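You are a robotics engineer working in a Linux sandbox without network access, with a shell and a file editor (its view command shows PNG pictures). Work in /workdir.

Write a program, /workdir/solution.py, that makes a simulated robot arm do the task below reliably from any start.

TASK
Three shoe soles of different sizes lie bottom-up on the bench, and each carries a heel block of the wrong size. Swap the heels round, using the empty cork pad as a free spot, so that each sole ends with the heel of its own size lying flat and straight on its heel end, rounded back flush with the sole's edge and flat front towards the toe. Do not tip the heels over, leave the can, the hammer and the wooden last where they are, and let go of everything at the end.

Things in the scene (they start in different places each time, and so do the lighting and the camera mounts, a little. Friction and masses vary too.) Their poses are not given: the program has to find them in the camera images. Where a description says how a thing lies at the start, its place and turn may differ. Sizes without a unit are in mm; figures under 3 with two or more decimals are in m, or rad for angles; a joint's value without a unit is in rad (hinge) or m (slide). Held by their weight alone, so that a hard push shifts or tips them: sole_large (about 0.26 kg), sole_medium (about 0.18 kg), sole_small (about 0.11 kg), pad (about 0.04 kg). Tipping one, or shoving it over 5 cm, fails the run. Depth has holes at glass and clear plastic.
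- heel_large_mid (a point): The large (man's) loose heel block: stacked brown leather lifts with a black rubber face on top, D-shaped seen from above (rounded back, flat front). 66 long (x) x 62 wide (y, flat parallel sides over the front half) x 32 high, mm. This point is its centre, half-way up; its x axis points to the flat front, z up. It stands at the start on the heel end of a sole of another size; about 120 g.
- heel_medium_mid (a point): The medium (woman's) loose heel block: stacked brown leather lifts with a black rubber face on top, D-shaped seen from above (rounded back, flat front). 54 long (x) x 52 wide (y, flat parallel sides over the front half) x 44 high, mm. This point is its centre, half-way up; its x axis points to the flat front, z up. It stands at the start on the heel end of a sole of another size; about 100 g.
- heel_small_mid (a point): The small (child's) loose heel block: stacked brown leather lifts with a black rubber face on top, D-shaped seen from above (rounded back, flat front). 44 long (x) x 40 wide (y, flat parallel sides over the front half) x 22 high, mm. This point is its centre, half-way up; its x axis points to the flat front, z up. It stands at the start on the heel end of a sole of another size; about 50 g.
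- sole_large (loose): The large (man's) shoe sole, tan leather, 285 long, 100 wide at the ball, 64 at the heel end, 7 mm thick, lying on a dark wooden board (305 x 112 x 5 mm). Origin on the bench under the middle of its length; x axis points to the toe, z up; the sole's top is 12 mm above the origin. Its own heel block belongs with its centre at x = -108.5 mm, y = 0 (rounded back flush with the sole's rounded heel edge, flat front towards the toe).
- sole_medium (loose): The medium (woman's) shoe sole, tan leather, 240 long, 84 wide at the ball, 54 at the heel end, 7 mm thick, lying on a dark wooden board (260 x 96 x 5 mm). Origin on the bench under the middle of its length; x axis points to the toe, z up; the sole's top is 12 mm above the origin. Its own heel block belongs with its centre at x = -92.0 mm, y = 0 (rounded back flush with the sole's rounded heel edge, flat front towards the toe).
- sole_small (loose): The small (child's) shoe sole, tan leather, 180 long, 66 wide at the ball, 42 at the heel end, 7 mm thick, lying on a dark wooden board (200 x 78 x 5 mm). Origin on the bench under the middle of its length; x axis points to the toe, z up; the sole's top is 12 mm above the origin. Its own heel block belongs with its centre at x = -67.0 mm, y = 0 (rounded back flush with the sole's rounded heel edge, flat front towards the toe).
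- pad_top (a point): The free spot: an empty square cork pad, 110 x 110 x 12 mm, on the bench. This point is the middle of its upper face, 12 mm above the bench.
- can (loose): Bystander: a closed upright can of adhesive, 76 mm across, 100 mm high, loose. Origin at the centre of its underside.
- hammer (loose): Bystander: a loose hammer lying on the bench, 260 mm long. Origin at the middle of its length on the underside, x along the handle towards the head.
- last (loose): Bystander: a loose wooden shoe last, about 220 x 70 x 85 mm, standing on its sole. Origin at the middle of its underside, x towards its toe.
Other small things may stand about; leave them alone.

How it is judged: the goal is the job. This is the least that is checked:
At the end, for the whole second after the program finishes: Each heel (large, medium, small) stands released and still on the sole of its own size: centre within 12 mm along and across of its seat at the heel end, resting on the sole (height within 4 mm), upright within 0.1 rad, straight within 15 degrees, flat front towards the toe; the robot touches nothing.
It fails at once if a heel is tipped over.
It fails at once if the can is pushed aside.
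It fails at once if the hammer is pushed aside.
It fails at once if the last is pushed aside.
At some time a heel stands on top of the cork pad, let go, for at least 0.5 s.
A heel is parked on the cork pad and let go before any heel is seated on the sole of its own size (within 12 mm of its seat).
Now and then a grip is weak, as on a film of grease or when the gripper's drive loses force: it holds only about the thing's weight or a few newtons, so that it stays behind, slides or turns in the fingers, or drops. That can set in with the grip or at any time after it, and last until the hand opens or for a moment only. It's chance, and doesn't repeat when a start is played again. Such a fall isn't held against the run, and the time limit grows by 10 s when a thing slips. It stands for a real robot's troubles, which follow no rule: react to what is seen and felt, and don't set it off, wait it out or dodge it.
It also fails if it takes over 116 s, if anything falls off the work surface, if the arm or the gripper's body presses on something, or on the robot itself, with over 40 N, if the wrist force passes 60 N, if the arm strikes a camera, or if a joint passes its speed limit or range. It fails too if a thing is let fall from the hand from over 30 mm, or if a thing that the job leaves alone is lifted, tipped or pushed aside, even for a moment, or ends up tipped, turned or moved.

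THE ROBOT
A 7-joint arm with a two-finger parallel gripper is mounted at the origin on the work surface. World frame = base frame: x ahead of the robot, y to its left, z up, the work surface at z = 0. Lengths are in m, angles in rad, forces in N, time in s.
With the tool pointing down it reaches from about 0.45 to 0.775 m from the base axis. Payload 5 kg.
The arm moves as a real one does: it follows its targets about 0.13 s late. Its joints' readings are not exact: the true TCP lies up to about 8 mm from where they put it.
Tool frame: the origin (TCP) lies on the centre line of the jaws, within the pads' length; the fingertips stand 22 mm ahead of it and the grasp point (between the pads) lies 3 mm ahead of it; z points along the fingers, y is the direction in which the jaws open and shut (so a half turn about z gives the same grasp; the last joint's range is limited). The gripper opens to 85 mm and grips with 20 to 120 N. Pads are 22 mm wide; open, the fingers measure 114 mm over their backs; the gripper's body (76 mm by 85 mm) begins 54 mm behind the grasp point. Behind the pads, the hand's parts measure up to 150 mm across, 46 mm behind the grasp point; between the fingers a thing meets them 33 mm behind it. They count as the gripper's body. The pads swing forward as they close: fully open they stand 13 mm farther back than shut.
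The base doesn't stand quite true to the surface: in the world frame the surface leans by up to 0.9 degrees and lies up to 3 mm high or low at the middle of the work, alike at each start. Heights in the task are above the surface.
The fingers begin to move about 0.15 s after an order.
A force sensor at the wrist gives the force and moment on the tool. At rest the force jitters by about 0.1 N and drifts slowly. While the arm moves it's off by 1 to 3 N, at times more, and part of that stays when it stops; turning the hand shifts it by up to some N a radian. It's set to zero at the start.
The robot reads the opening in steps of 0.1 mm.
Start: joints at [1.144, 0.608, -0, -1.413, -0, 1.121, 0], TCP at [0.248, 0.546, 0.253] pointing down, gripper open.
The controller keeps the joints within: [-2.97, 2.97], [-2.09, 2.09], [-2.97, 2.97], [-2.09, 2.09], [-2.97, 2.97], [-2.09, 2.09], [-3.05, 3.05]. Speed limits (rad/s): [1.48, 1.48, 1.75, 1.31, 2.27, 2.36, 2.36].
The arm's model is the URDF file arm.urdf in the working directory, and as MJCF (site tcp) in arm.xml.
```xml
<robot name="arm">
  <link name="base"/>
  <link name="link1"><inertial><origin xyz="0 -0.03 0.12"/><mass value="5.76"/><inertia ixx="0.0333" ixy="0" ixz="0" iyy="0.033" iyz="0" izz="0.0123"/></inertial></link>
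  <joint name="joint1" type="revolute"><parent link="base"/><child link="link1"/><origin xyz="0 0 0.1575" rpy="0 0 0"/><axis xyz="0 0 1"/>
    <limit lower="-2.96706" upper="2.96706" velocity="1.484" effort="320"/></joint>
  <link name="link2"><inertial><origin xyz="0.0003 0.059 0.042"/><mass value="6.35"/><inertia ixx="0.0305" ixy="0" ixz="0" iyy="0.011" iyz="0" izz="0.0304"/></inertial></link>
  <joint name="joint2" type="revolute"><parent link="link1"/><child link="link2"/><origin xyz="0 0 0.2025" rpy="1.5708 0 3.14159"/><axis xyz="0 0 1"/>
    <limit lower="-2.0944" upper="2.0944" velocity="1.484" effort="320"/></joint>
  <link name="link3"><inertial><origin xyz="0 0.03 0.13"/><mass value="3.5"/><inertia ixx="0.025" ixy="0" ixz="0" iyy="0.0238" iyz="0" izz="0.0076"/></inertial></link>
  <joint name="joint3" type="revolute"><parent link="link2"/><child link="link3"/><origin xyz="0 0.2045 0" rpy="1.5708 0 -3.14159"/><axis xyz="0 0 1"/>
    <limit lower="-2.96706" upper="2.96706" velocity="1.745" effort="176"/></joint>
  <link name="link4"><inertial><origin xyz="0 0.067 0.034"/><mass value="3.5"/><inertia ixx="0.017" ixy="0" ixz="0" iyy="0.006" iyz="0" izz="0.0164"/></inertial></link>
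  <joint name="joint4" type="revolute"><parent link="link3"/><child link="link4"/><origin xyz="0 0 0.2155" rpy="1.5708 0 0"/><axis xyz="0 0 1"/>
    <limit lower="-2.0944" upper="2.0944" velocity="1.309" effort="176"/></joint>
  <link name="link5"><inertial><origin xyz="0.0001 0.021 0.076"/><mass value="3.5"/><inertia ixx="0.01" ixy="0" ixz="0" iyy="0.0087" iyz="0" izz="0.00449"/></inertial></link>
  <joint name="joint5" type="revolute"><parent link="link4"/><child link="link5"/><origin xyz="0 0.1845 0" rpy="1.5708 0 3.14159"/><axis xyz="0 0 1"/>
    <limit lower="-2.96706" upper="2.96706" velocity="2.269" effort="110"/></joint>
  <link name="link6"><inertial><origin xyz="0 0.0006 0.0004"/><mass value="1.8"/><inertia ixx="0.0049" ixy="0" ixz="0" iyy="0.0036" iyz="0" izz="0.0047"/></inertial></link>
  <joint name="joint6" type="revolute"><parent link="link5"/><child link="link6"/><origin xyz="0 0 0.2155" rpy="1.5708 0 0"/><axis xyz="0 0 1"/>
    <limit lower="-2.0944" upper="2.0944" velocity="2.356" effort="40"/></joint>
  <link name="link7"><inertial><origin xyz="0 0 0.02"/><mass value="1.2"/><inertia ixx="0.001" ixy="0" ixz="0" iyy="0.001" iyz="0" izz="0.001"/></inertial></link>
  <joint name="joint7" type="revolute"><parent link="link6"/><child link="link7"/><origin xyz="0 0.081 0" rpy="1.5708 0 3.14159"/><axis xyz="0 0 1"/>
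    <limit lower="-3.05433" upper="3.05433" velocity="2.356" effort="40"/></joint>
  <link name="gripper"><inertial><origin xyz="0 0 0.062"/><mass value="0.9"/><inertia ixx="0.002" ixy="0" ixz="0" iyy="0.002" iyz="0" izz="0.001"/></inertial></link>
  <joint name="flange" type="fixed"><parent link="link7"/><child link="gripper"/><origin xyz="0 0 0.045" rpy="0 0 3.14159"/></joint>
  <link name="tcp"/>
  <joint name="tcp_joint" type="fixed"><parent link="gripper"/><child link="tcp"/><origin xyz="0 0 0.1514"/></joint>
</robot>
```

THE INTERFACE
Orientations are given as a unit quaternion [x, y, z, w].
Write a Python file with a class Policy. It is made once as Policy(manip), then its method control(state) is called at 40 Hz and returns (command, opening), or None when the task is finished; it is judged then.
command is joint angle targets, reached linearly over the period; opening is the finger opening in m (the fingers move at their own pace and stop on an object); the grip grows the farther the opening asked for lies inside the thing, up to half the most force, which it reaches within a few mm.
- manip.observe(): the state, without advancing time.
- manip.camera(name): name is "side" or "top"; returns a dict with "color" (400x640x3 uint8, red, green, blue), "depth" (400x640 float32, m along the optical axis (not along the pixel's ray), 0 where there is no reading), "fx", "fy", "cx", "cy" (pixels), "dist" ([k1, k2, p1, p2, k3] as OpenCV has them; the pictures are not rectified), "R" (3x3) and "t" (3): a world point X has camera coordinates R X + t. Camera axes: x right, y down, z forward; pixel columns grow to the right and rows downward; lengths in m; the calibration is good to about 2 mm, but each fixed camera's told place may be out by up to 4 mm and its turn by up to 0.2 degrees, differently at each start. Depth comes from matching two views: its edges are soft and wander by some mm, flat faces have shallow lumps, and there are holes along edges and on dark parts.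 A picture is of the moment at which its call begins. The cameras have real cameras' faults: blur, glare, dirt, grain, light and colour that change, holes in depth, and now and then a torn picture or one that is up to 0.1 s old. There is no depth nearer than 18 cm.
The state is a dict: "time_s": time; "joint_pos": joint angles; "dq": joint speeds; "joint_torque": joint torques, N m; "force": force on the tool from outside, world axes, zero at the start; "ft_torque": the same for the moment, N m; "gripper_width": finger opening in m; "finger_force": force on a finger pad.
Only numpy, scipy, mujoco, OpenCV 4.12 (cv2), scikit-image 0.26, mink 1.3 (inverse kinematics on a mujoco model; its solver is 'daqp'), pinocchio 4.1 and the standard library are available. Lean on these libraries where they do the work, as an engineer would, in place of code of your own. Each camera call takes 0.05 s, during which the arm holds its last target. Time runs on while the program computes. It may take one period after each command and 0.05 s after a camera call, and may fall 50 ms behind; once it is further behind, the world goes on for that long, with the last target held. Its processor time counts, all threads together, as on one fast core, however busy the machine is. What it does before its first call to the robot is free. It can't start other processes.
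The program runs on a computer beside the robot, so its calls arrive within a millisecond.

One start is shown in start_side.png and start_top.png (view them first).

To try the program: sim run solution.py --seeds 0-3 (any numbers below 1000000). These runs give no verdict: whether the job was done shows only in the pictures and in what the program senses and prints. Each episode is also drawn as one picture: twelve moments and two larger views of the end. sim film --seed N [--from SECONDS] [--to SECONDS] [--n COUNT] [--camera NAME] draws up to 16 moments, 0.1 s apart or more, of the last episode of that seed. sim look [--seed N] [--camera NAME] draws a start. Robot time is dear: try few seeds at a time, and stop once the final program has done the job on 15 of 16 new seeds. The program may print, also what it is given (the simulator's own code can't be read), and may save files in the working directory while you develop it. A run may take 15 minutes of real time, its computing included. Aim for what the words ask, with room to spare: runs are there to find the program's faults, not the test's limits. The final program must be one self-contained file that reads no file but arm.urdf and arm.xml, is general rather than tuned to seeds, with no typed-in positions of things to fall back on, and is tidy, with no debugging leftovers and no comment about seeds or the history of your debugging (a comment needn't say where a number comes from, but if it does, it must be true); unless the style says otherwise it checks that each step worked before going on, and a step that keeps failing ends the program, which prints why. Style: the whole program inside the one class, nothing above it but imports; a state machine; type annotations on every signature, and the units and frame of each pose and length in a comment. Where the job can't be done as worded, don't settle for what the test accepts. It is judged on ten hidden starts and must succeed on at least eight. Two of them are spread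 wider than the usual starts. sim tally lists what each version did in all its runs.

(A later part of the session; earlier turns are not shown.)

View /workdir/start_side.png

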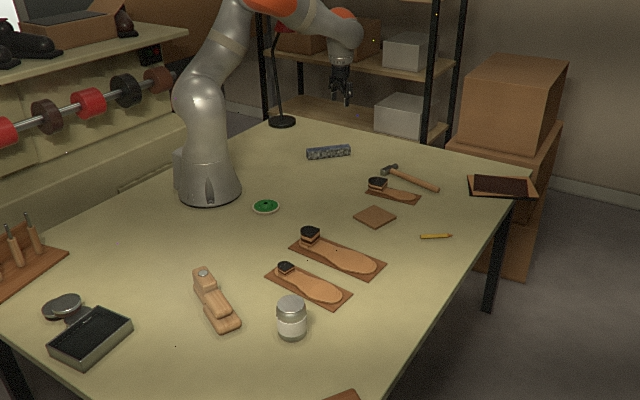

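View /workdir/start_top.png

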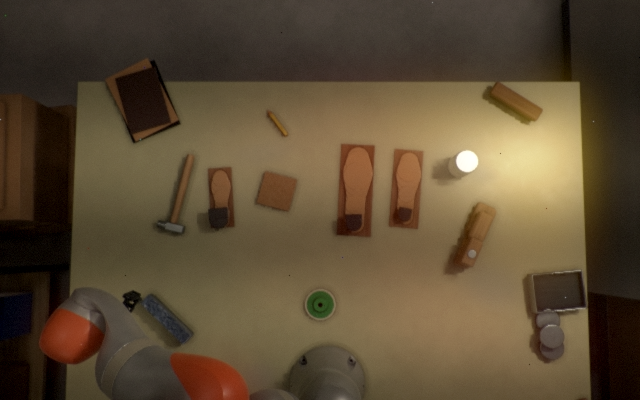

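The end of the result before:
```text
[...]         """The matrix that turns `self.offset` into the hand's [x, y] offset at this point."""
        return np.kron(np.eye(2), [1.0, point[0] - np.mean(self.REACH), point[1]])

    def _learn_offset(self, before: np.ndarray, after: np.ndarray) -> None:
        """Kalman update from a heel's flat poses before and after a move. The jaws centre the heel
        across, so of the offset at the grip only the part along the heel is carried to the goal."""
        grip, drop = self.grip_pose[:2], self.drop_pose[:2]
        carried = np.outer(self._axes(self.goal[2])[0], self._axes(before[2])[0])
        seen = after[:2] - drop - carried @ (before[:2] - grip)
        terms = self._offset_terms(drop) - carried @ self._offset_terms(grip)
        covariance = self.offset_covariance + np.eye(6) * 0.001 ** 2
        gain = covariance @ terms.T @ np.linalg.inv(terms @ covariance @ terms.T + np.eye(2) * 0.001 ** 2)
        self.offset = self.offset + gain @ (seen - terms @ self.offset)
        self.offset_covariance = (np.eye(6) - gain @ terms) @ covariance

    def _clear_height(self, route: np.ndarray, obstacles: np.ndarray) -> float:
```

```bash
cd /workdir; time sim run solution.py --seeds 100-107
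```

```text
seed 100: ran (60.83 s, 2.16 s of it while the program computed)
  peaks (forces smoothed over 0.04 s; joint_speed as a share of its limit): {'wrist_N': 23.93, 'joint_speed': 0.7}
  printed:
    [ 59.5 s] done; mm off the seat: large 1.9, medium 1.5, small 1.9
seed 101: ran (70.78 s, 2.23 s of it while the program computed)
  peaks (forces smoothed over 0.04 s; joint_speed as a share of its limit): {'wrist_N': 20.05, 'joint_speed': 0.7}
  printed:
    [ 12.1 s] carry small: the heel slipped from the fingers
    [ 69.5 s] done; mm off the seat: large 2.1, medium 0.8, small 2.0
seed 102: ran (83.68 s, 2.35 s of it while the program computed)
  peaks (forces smoothed over 0.04 s; joint_speed as a share of its limit): {'wrist_N': 14.69, 'joint_speed': 0.7}
  printed:
    [ 82.4 s] done; mm off the seat: large 2.4, medium 1.9, small 1.5
seed 103: ran (72.98 s, 2.36 s of it while the program computed)
  peaks (forces smoothed over 0.04 s; joint_speed as a share of its limit): {'wrist_N': 24.74, 'joint_speed': 0.7}
  printed:
    [ 24.7 s] carry medium: the grip is weak; putting the heel back
    [ 30.5 s] place medium: the heel lies 8 mm from its goal
    [ 71.7 s] done; mm off the seat: large 1.9, medium 1.1, small 1.1
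seed 104: ran (84.08 s, 3.23 s of it while the program computed)
  peaks (forces smoothed over 0.04 s; joint_speed as a share of its limit): {'wrist_N': 24.69, 'joint_speed': 0.7}
  printed:
    [ 45.0 s] the large heel landed 7 mm early
    [ 82.8 s] done; mm off the seat: large 1.6, medium 1.7, small 0.2
seed 105: ran (84.73 s, 3.21 s of it while the program computed)
  peaks (forces smoothed over 0.04 s; joint_speed as a share of its limit): {'wrist_N': 23.65, 'joint_speed': 0.7}
  printed:
    [ 83.4 s] done; mm off the seat: large 1.1, medium 0.1, small 1.1
seed 106: ran (64.59 s, 2.52 s of it while the program computed)
  peaks (forces smoothed over 0.04 s; joint_speed as a share of its limit): {'wrist_N': 21.74, 'joint_speed': 0.7}
  printed:
    [ 63.3 s] done; mm off the seat: large 1.3, medium 1.0, small 1.9
seed 107: ran (83.98 s, 2.52 s of it while the program computed)
  peaks (forces smoothed over 0.04 s; joint_speed as a share of its limit): {'wrist_N': 31.36, 'joint_speed': 0.7}
  printed:
    [ 57.4 s] the small heel landed 7 mm early
    [ 82.7 s] done; mm off the seat: large 0.7, medium 0.5, small 0.8
seed 100 drawn, picture: /workdir/pics/film_35_100.png
seed 101 drawn, picture: /workdir/pics/film_35_101.png
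seed 102 drawn, picture: /workdir/pics/film_35_102.png
seed 103 drawn, picture: /workdir/pics/film_35_103.png
seed 104 drawn, picture: /workdir/pics/film_35_104.png
seed 105 drawn, picture: /workdir/pics/film_35_105.png
seed 106 drawn, picture: /workdir/pics/film_35_106.png
seed 107 drawn, picture: /workdir/pics/film_35_107.png
8 run

real	4m5.177s
user	0m0.032s
sys	0m0.008s
```

```bash
cd /workdir; cat > ends.py <<'E'
import sys,cv2,glob,numpy as np
rows=[]
for s in sys.argv[1:]:
    im=cv2.imread(sorted(glob.glob(f'pics/film_*_{s}.png'))[-1])[675:]
    a=cv2.resize(im[110:340,70:540],None,fx=2,fy=2,interpolation=cv2.INTER_CUBIC); cv2.putText(a,s,(5,25),0,.9,(0,0,255),2); rows.append(a)
cv2.imwrite('t.png',np.vstack([np.hstack(rows[i:i+2]) for i in range(0,len(rows),2)]))
E
python ends.py 100 101 102 103 104 105 106 107
```

View /workdir/t.png

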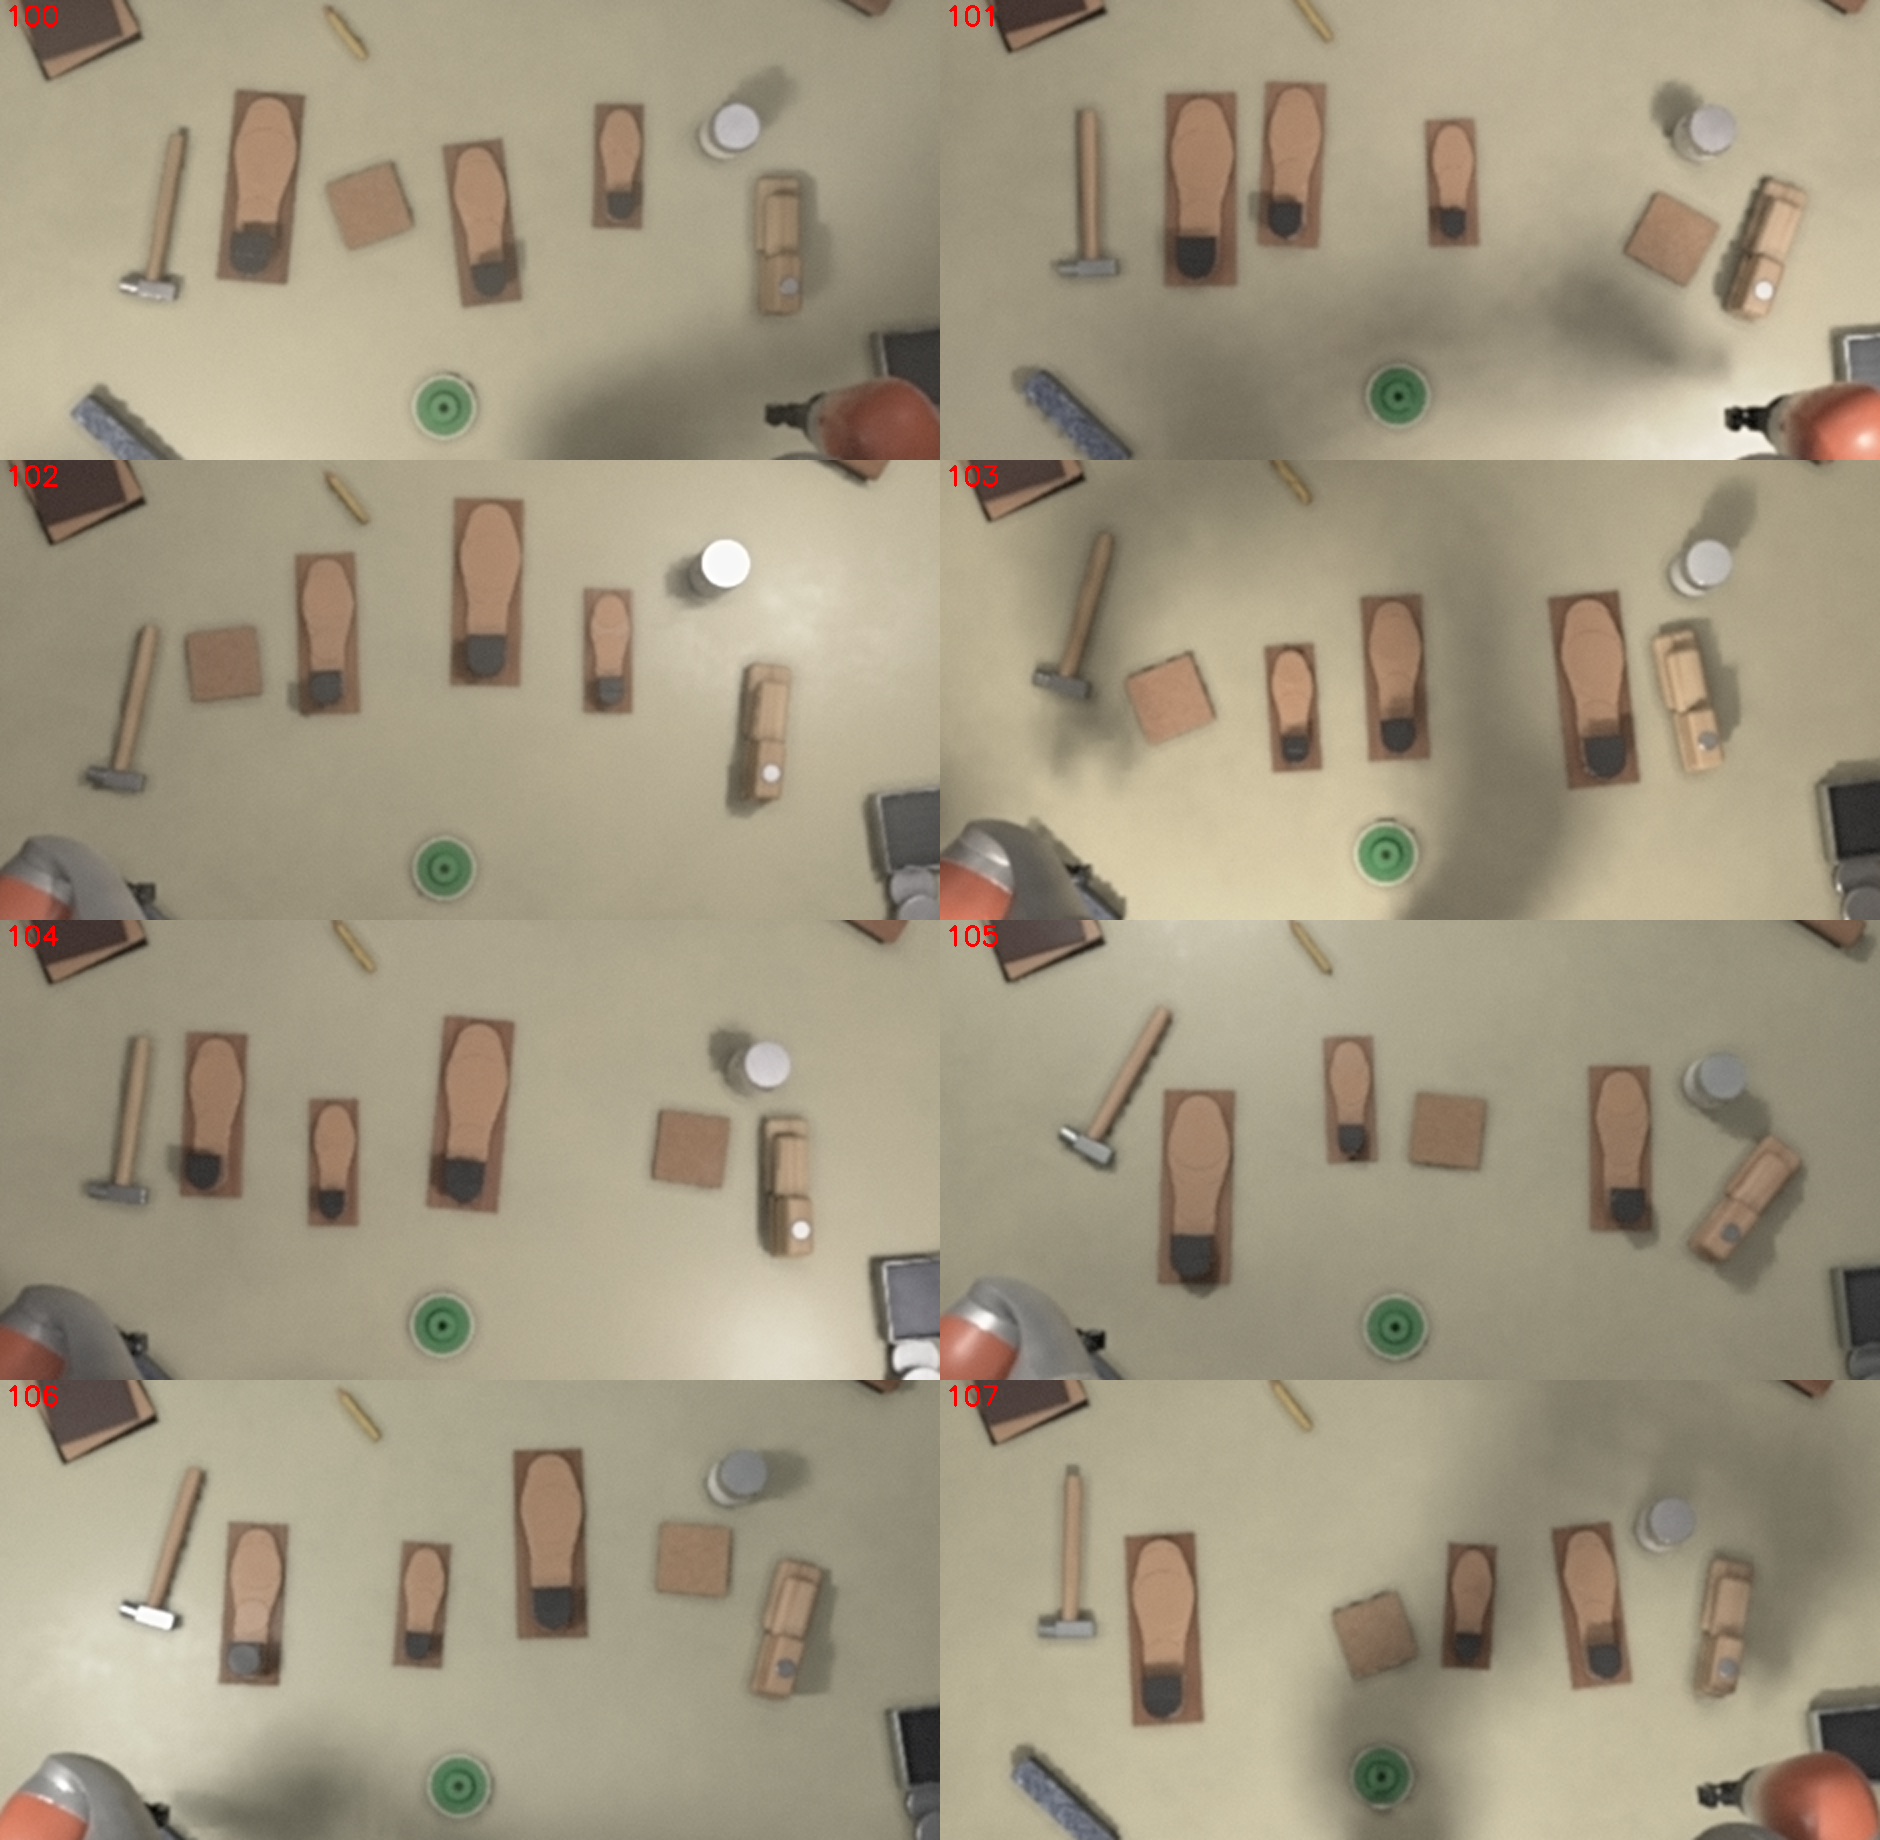

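```bash
cd /workdir; sim run solution.py --seeds 108-115; python ends.py 108 109 110 111 112 113 114 115; sim film --seed 100 --camera top --n 2
```

View /workdir/t.png

```text
seed 108: ran (71.74 s, 2.09 s of it while the program computed)
  peaks (forces smoothed over 0.04 s; joint_speed as a share of its limit): {'wrist_N': 20.39, 'joint_speed': 0.7}
  printed:
    [ 70.4 s] done; mm off the seat: large 2.0, medium 0.6, small 2.0
seed 109: ran (61.38 s, 2.3 s of it while the program computed)
  peaks (forces smoothed over 0.04 s; joint_speed as a share of its limit): {'wrist_N': 17.74, 'joint_speed': 0.7}
  printed:
    [ 15.3 s] the small heel landed 9 mm early
    [ 60.1 s] done; mm off the seat: large 0.4, medium 2.3, small 2.2
seed 110: ran (85.15 s, 2.55 s of it while the program computed)
  peaks (forces smoothed over 0.04 s; joint_speed as a share of its limit): {'wrist_N': 21.61, 'joint_speed': 0.7}
  printed:
    [ 83.8 s] done; mm off the seat: large 0.7, medium 0.8, small 2.0
seed 111: ran (74.98 s, 2.95 s of it while the program computed)
  peaks (forces smoothed over 0.04 s; joint_speed as a share of its limit): {'wrist_N': 25.09, 'joint_speed': 0.7}
  printed:
    [ 73.7 s] done; mm off the seat: large 1.4, medium 0.3, small 1.7
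seed 112: ran (59.83 s, 2.15 s of it while the program computed)
  peaks (forces smoothed over 0.04 s; joint_speed as a share of its limit): {'wrist_N': 17.36, 'joint_speed': 0.7}
  printed:
    [ 28.0 s] the medium heel landed 5 mm early
    [ 58.5 s] done; mm off the seat: large 1.8, medium 2.1, small 0.9
seed 113: ran (60.3 s, 1.95 s of it while the program computed)
  peaks (forces smoothed over 0.04 s; joint_speed as a share of its limit): {'wrist_N': 20.08, 'joint_speed': 0.7}
  printed:
    [ 59.0 s] done; mm off the seat: large 0.8, medium 2.2, small 0.7
seed 114: ran (63.18 s, 2.88 s of it while the program computed)
  peaks (forces smoothed over 0.04 s; joint_speed as a share of its limit): {'wrist_N': 27.32, 'joint_speed': 0.7}
  printed:
    [ 61.9 s] done; mm off the seat: large 1.3, medium 0.4, small 1.8
seed 115: ran (74.33 s, 2.92 s of it while the program computed)
  peaks (forces smoothed over 0.04 s; joint_speed as a share of its limit): {'wrist_N': 23.45, 'joint_speed': 0.7}
  printed:
    [ 73.0 s] done; mm off the seat: large 1.9, medium 1.0, small 1.4
seed 108 drawn, picture: /workdir/pics/film_43_108.png
seed 109 drawn, picture: /workdir/pics/film_43_109.png
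seed 110 drawn, picture: /workdir/pics/film_43_110.png
seed 111 drawn, picture: /workdir/pics/film_43_111.png
seed 112 drawn, picture: /workdir/pics/film_43_112.png
seed 113 drawn, picture: /workdir/pics/film_43_113.png
seed 114 drawn, picture: /workdir/pics/film_43_114.png
seed 115 drawn, picture: /workdir/pics/film_43_115.png
8 run
picture: /workdir/pics/part_1_100.png
```

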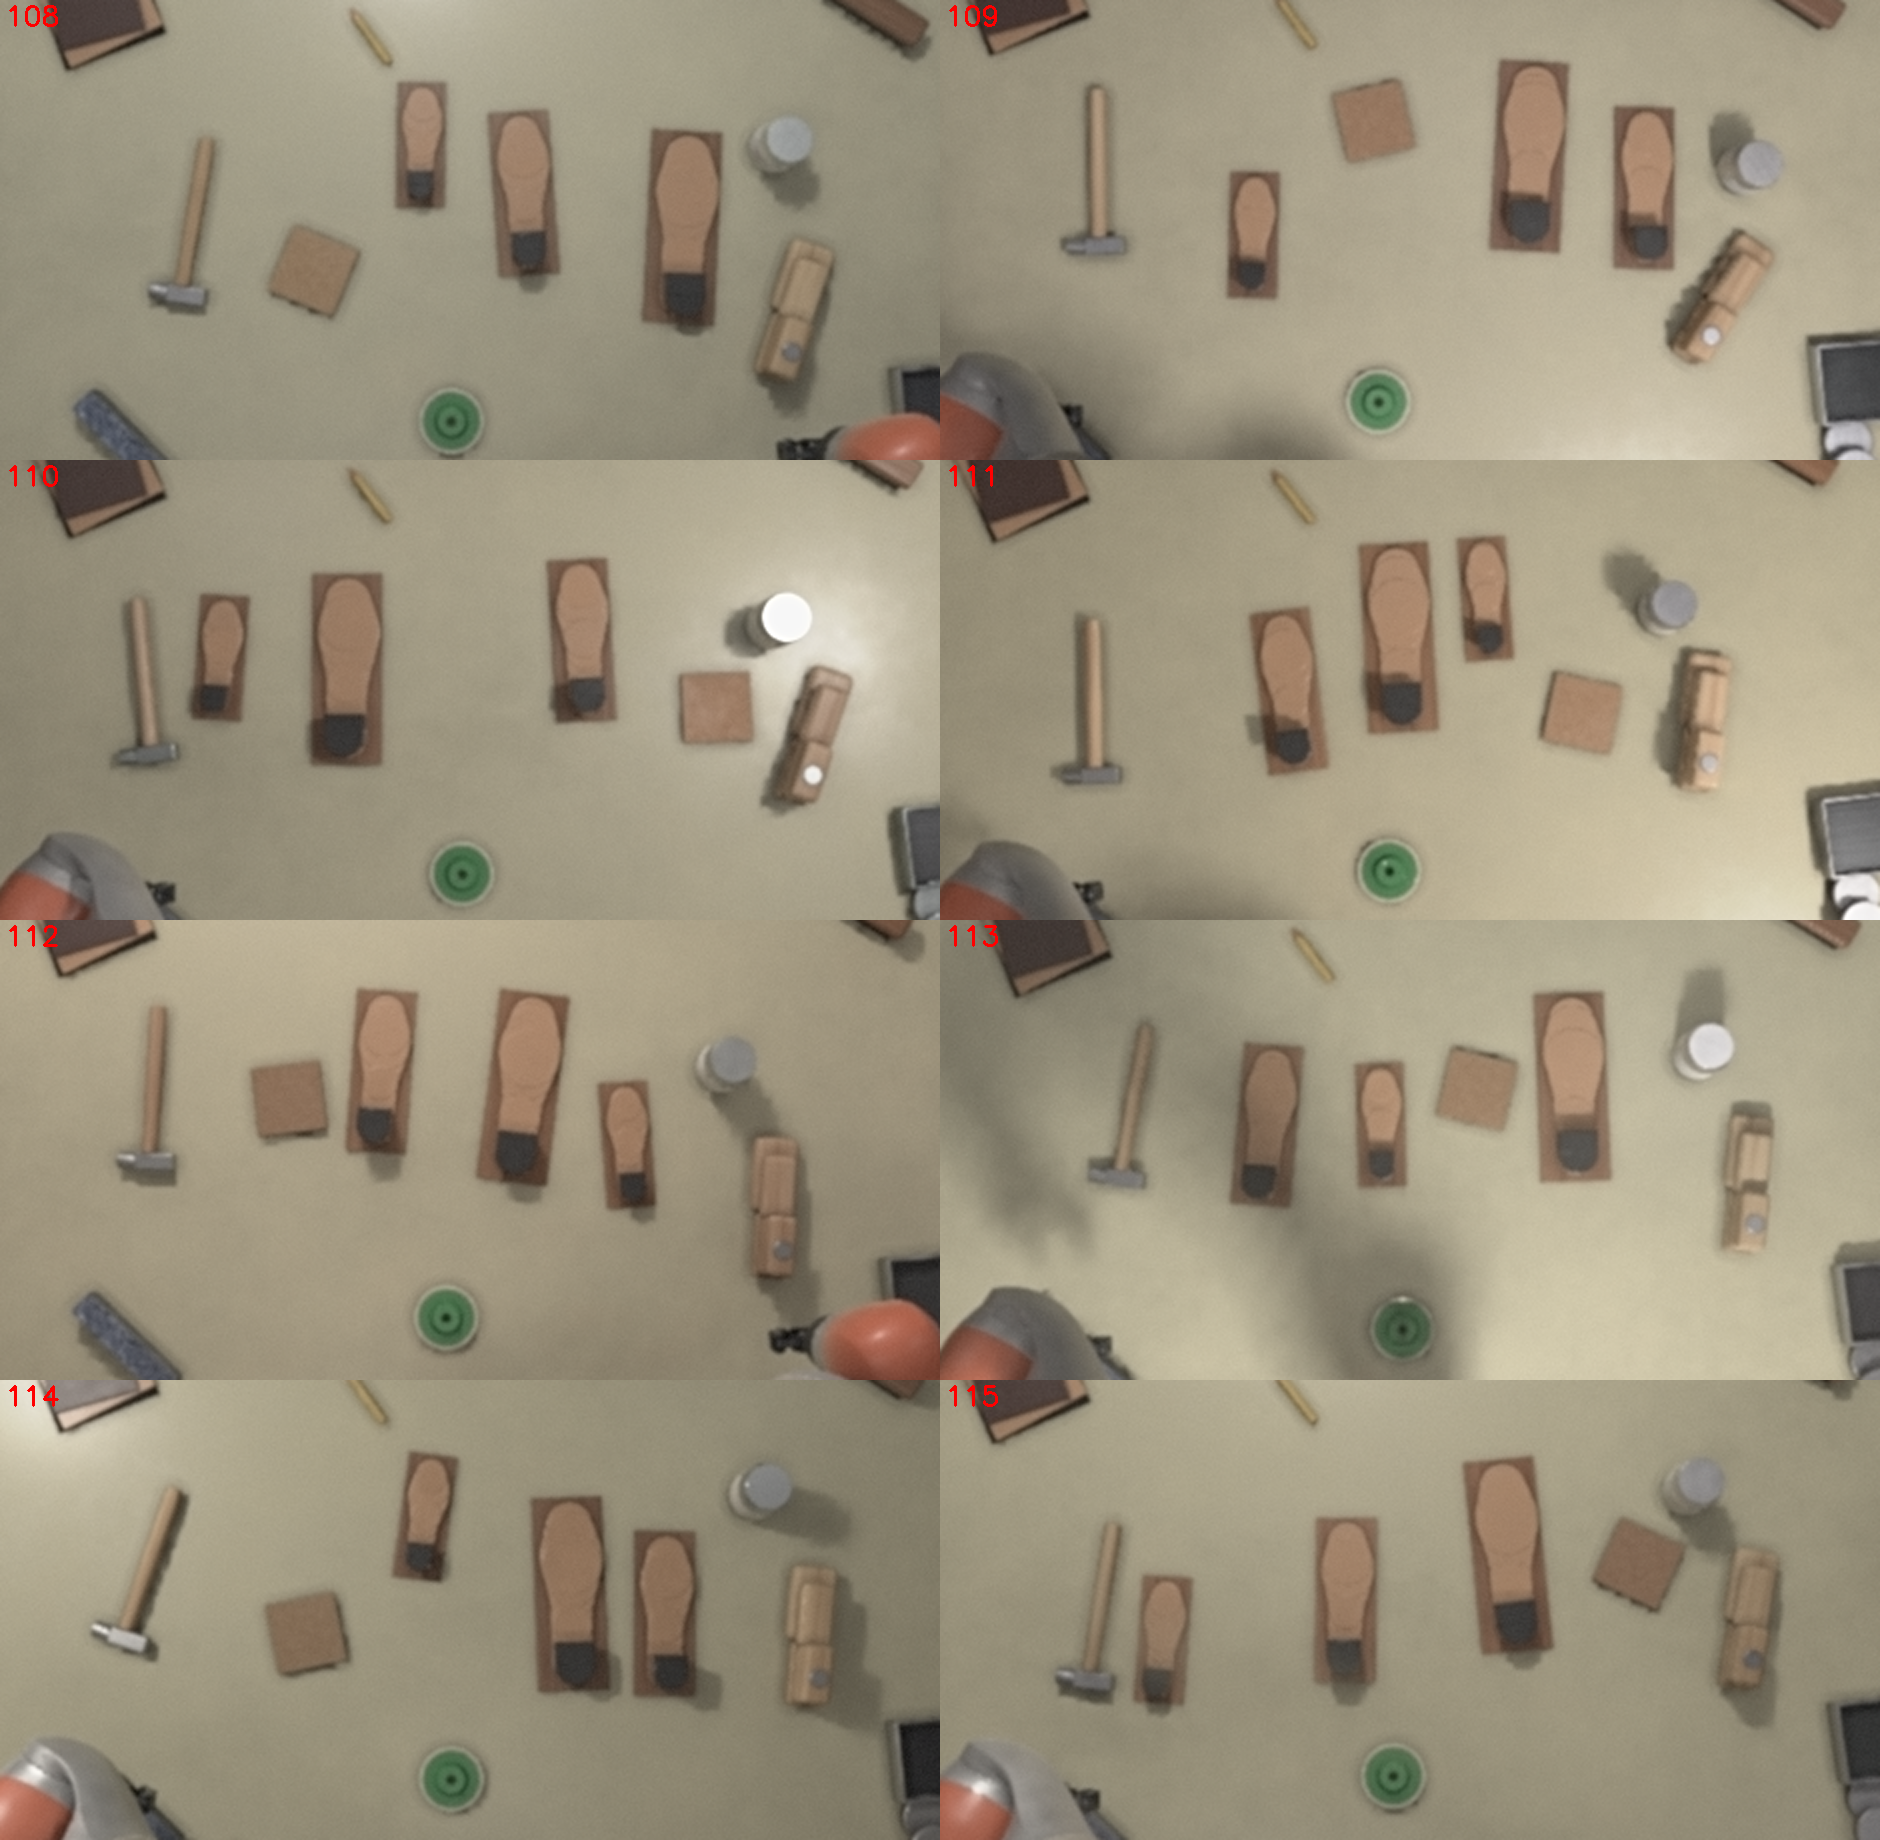

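```bash
cd /workdir; for s in $(seq 101 115); do sim film --seed $s --camera top --n 2 >/dev/null; done; python - <<'E'
import cv2,glob,numpy as np
T=[]
for s in range(100,116):
    im=cv2.imread(glob.glob(f'pics/part_*_{s}.png')[-1]); 
    if s==100: print(im.shape)
    h,w=im.shape[:2]
    n=round(w/(h*4/3)); tw=w//n
    a,b=[cv2.cvtColor(im[:,i*tw:(i+1)*tw],cv2.COLOR_BGR2GRAY) for i in (0,1)]
    o=np.dstack([b,b,a])[int(h*.22):int(h*.72),int(tw*.12):int(tw*.9)]
    o=cv2.resize(o,(640,308),interpolation=cv2.INTER_CUBIC); cv2.putText(o,str(s),(5,25),0,.8,(0,255,255),2); T.append(o)
T+=[T[0]*0]*2
cv2.imwrite('t.png',np.vstack([np.hstack(T[i:i+3]) for i in range(0,18,3)]))
E
sim tally solution.py; sed -n '400,$p' solution.py | grep -n "print\|seed\|pickle\|open("
```

View /workdir/t.png

```text
(450, 1200, 3)
version 1, cap.py: 8 runs, on seeds 0-7; peak wrist force 0 N, highest fall 0 mm, largest shift of a thing to be left alone 0 mm
version 2, probe.py: 1 runs, on seeds 0; peak wrist force 61 N, highest fall 0 mm, largest shift of a thing to be left alone 0 mm
version 3, probe.py: 1 runs, on seeds 0; peak wrist force 28 N, highest fall 0 mm, largest shift of a thing to be left alone 0 mm
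version 4, dev.py: 3 runs, on seeds 0-2; peak wrist force 27 N, highest fall 0 mm, largest shift of a thing to be left alone 0 mm
version 5, dev.py: 6 runs, on seeds 3-8; peak wrist force 28 N, highest fall 13 mm, largest shift of a thing to be left alone 0 mm
version 6, dev_inj.py: 4 runs, on seeds 9-12; peak wrist force 24 N, highest fall 13 mm, largest shift of a thing to be left alone 91 mm
version 7, dev_inj.py: 4 runs, on seeds 9-10,13-14; peak wrist force 22 N, highest fall 13 mm, largest shift of a thing to be left alone 0 mm
version 8, solution.py as it stands: 16 runs, on seeds 100-115; peak wrist force 31 N, highest fall 0 mm, largest shift of a thing to be left alone 0 mm
```

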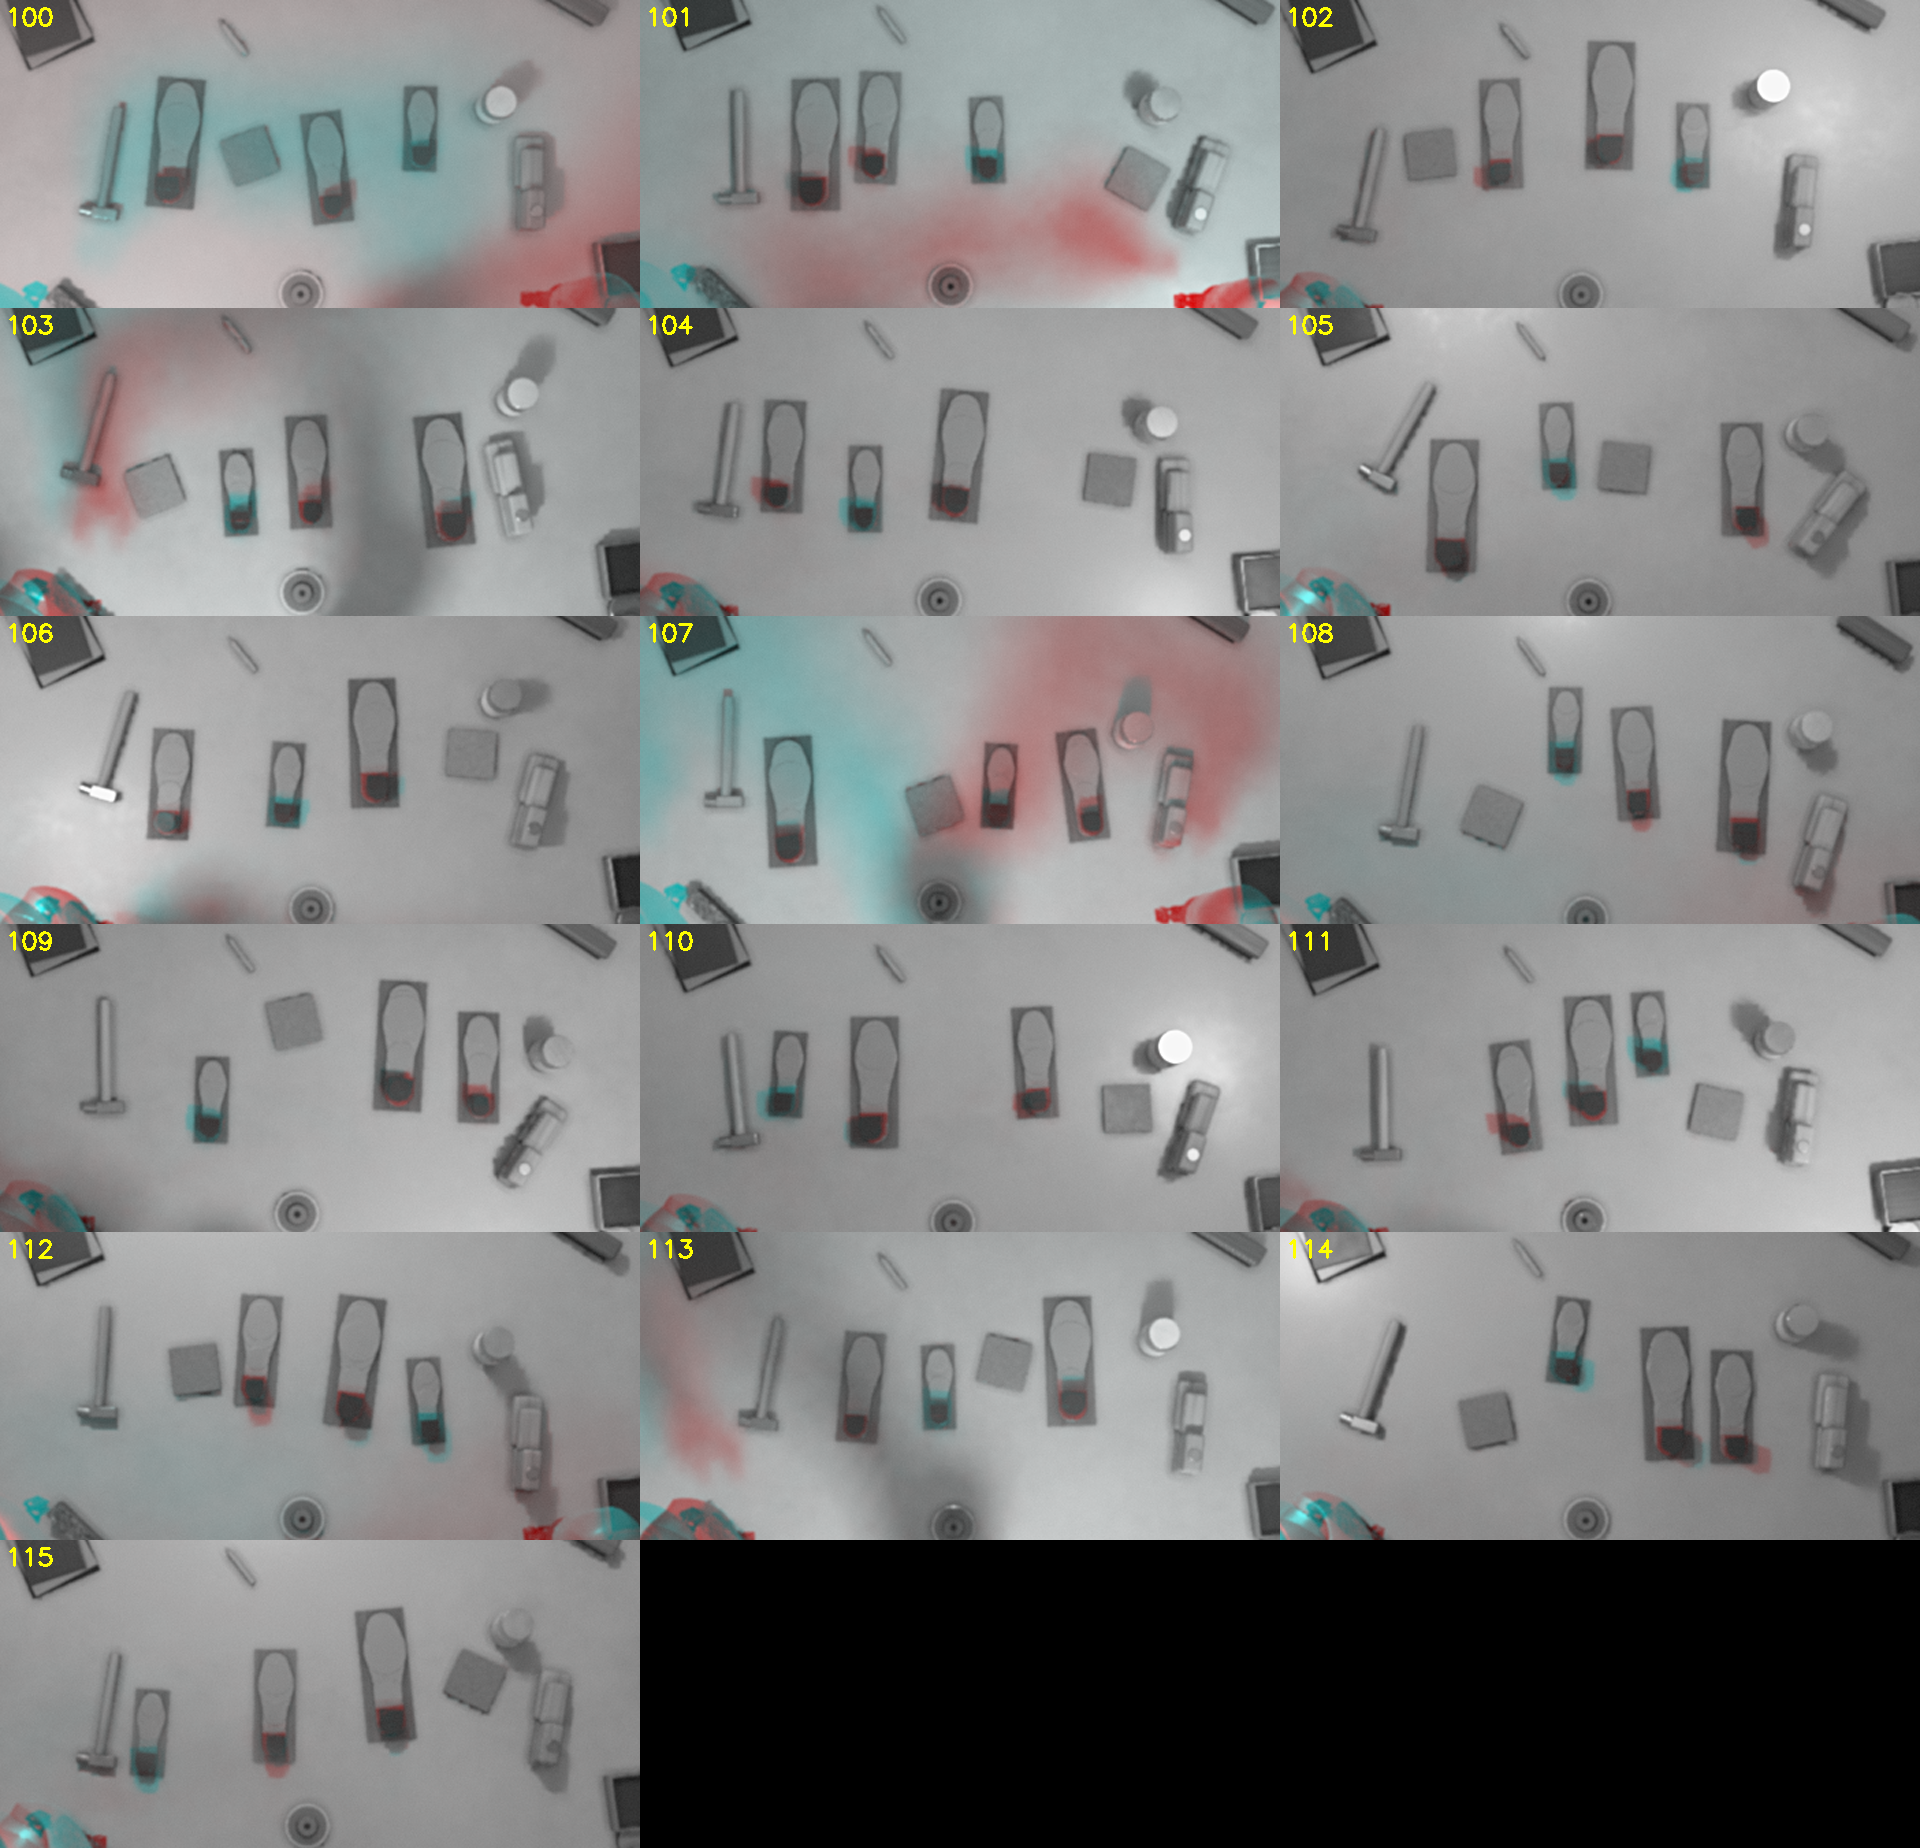

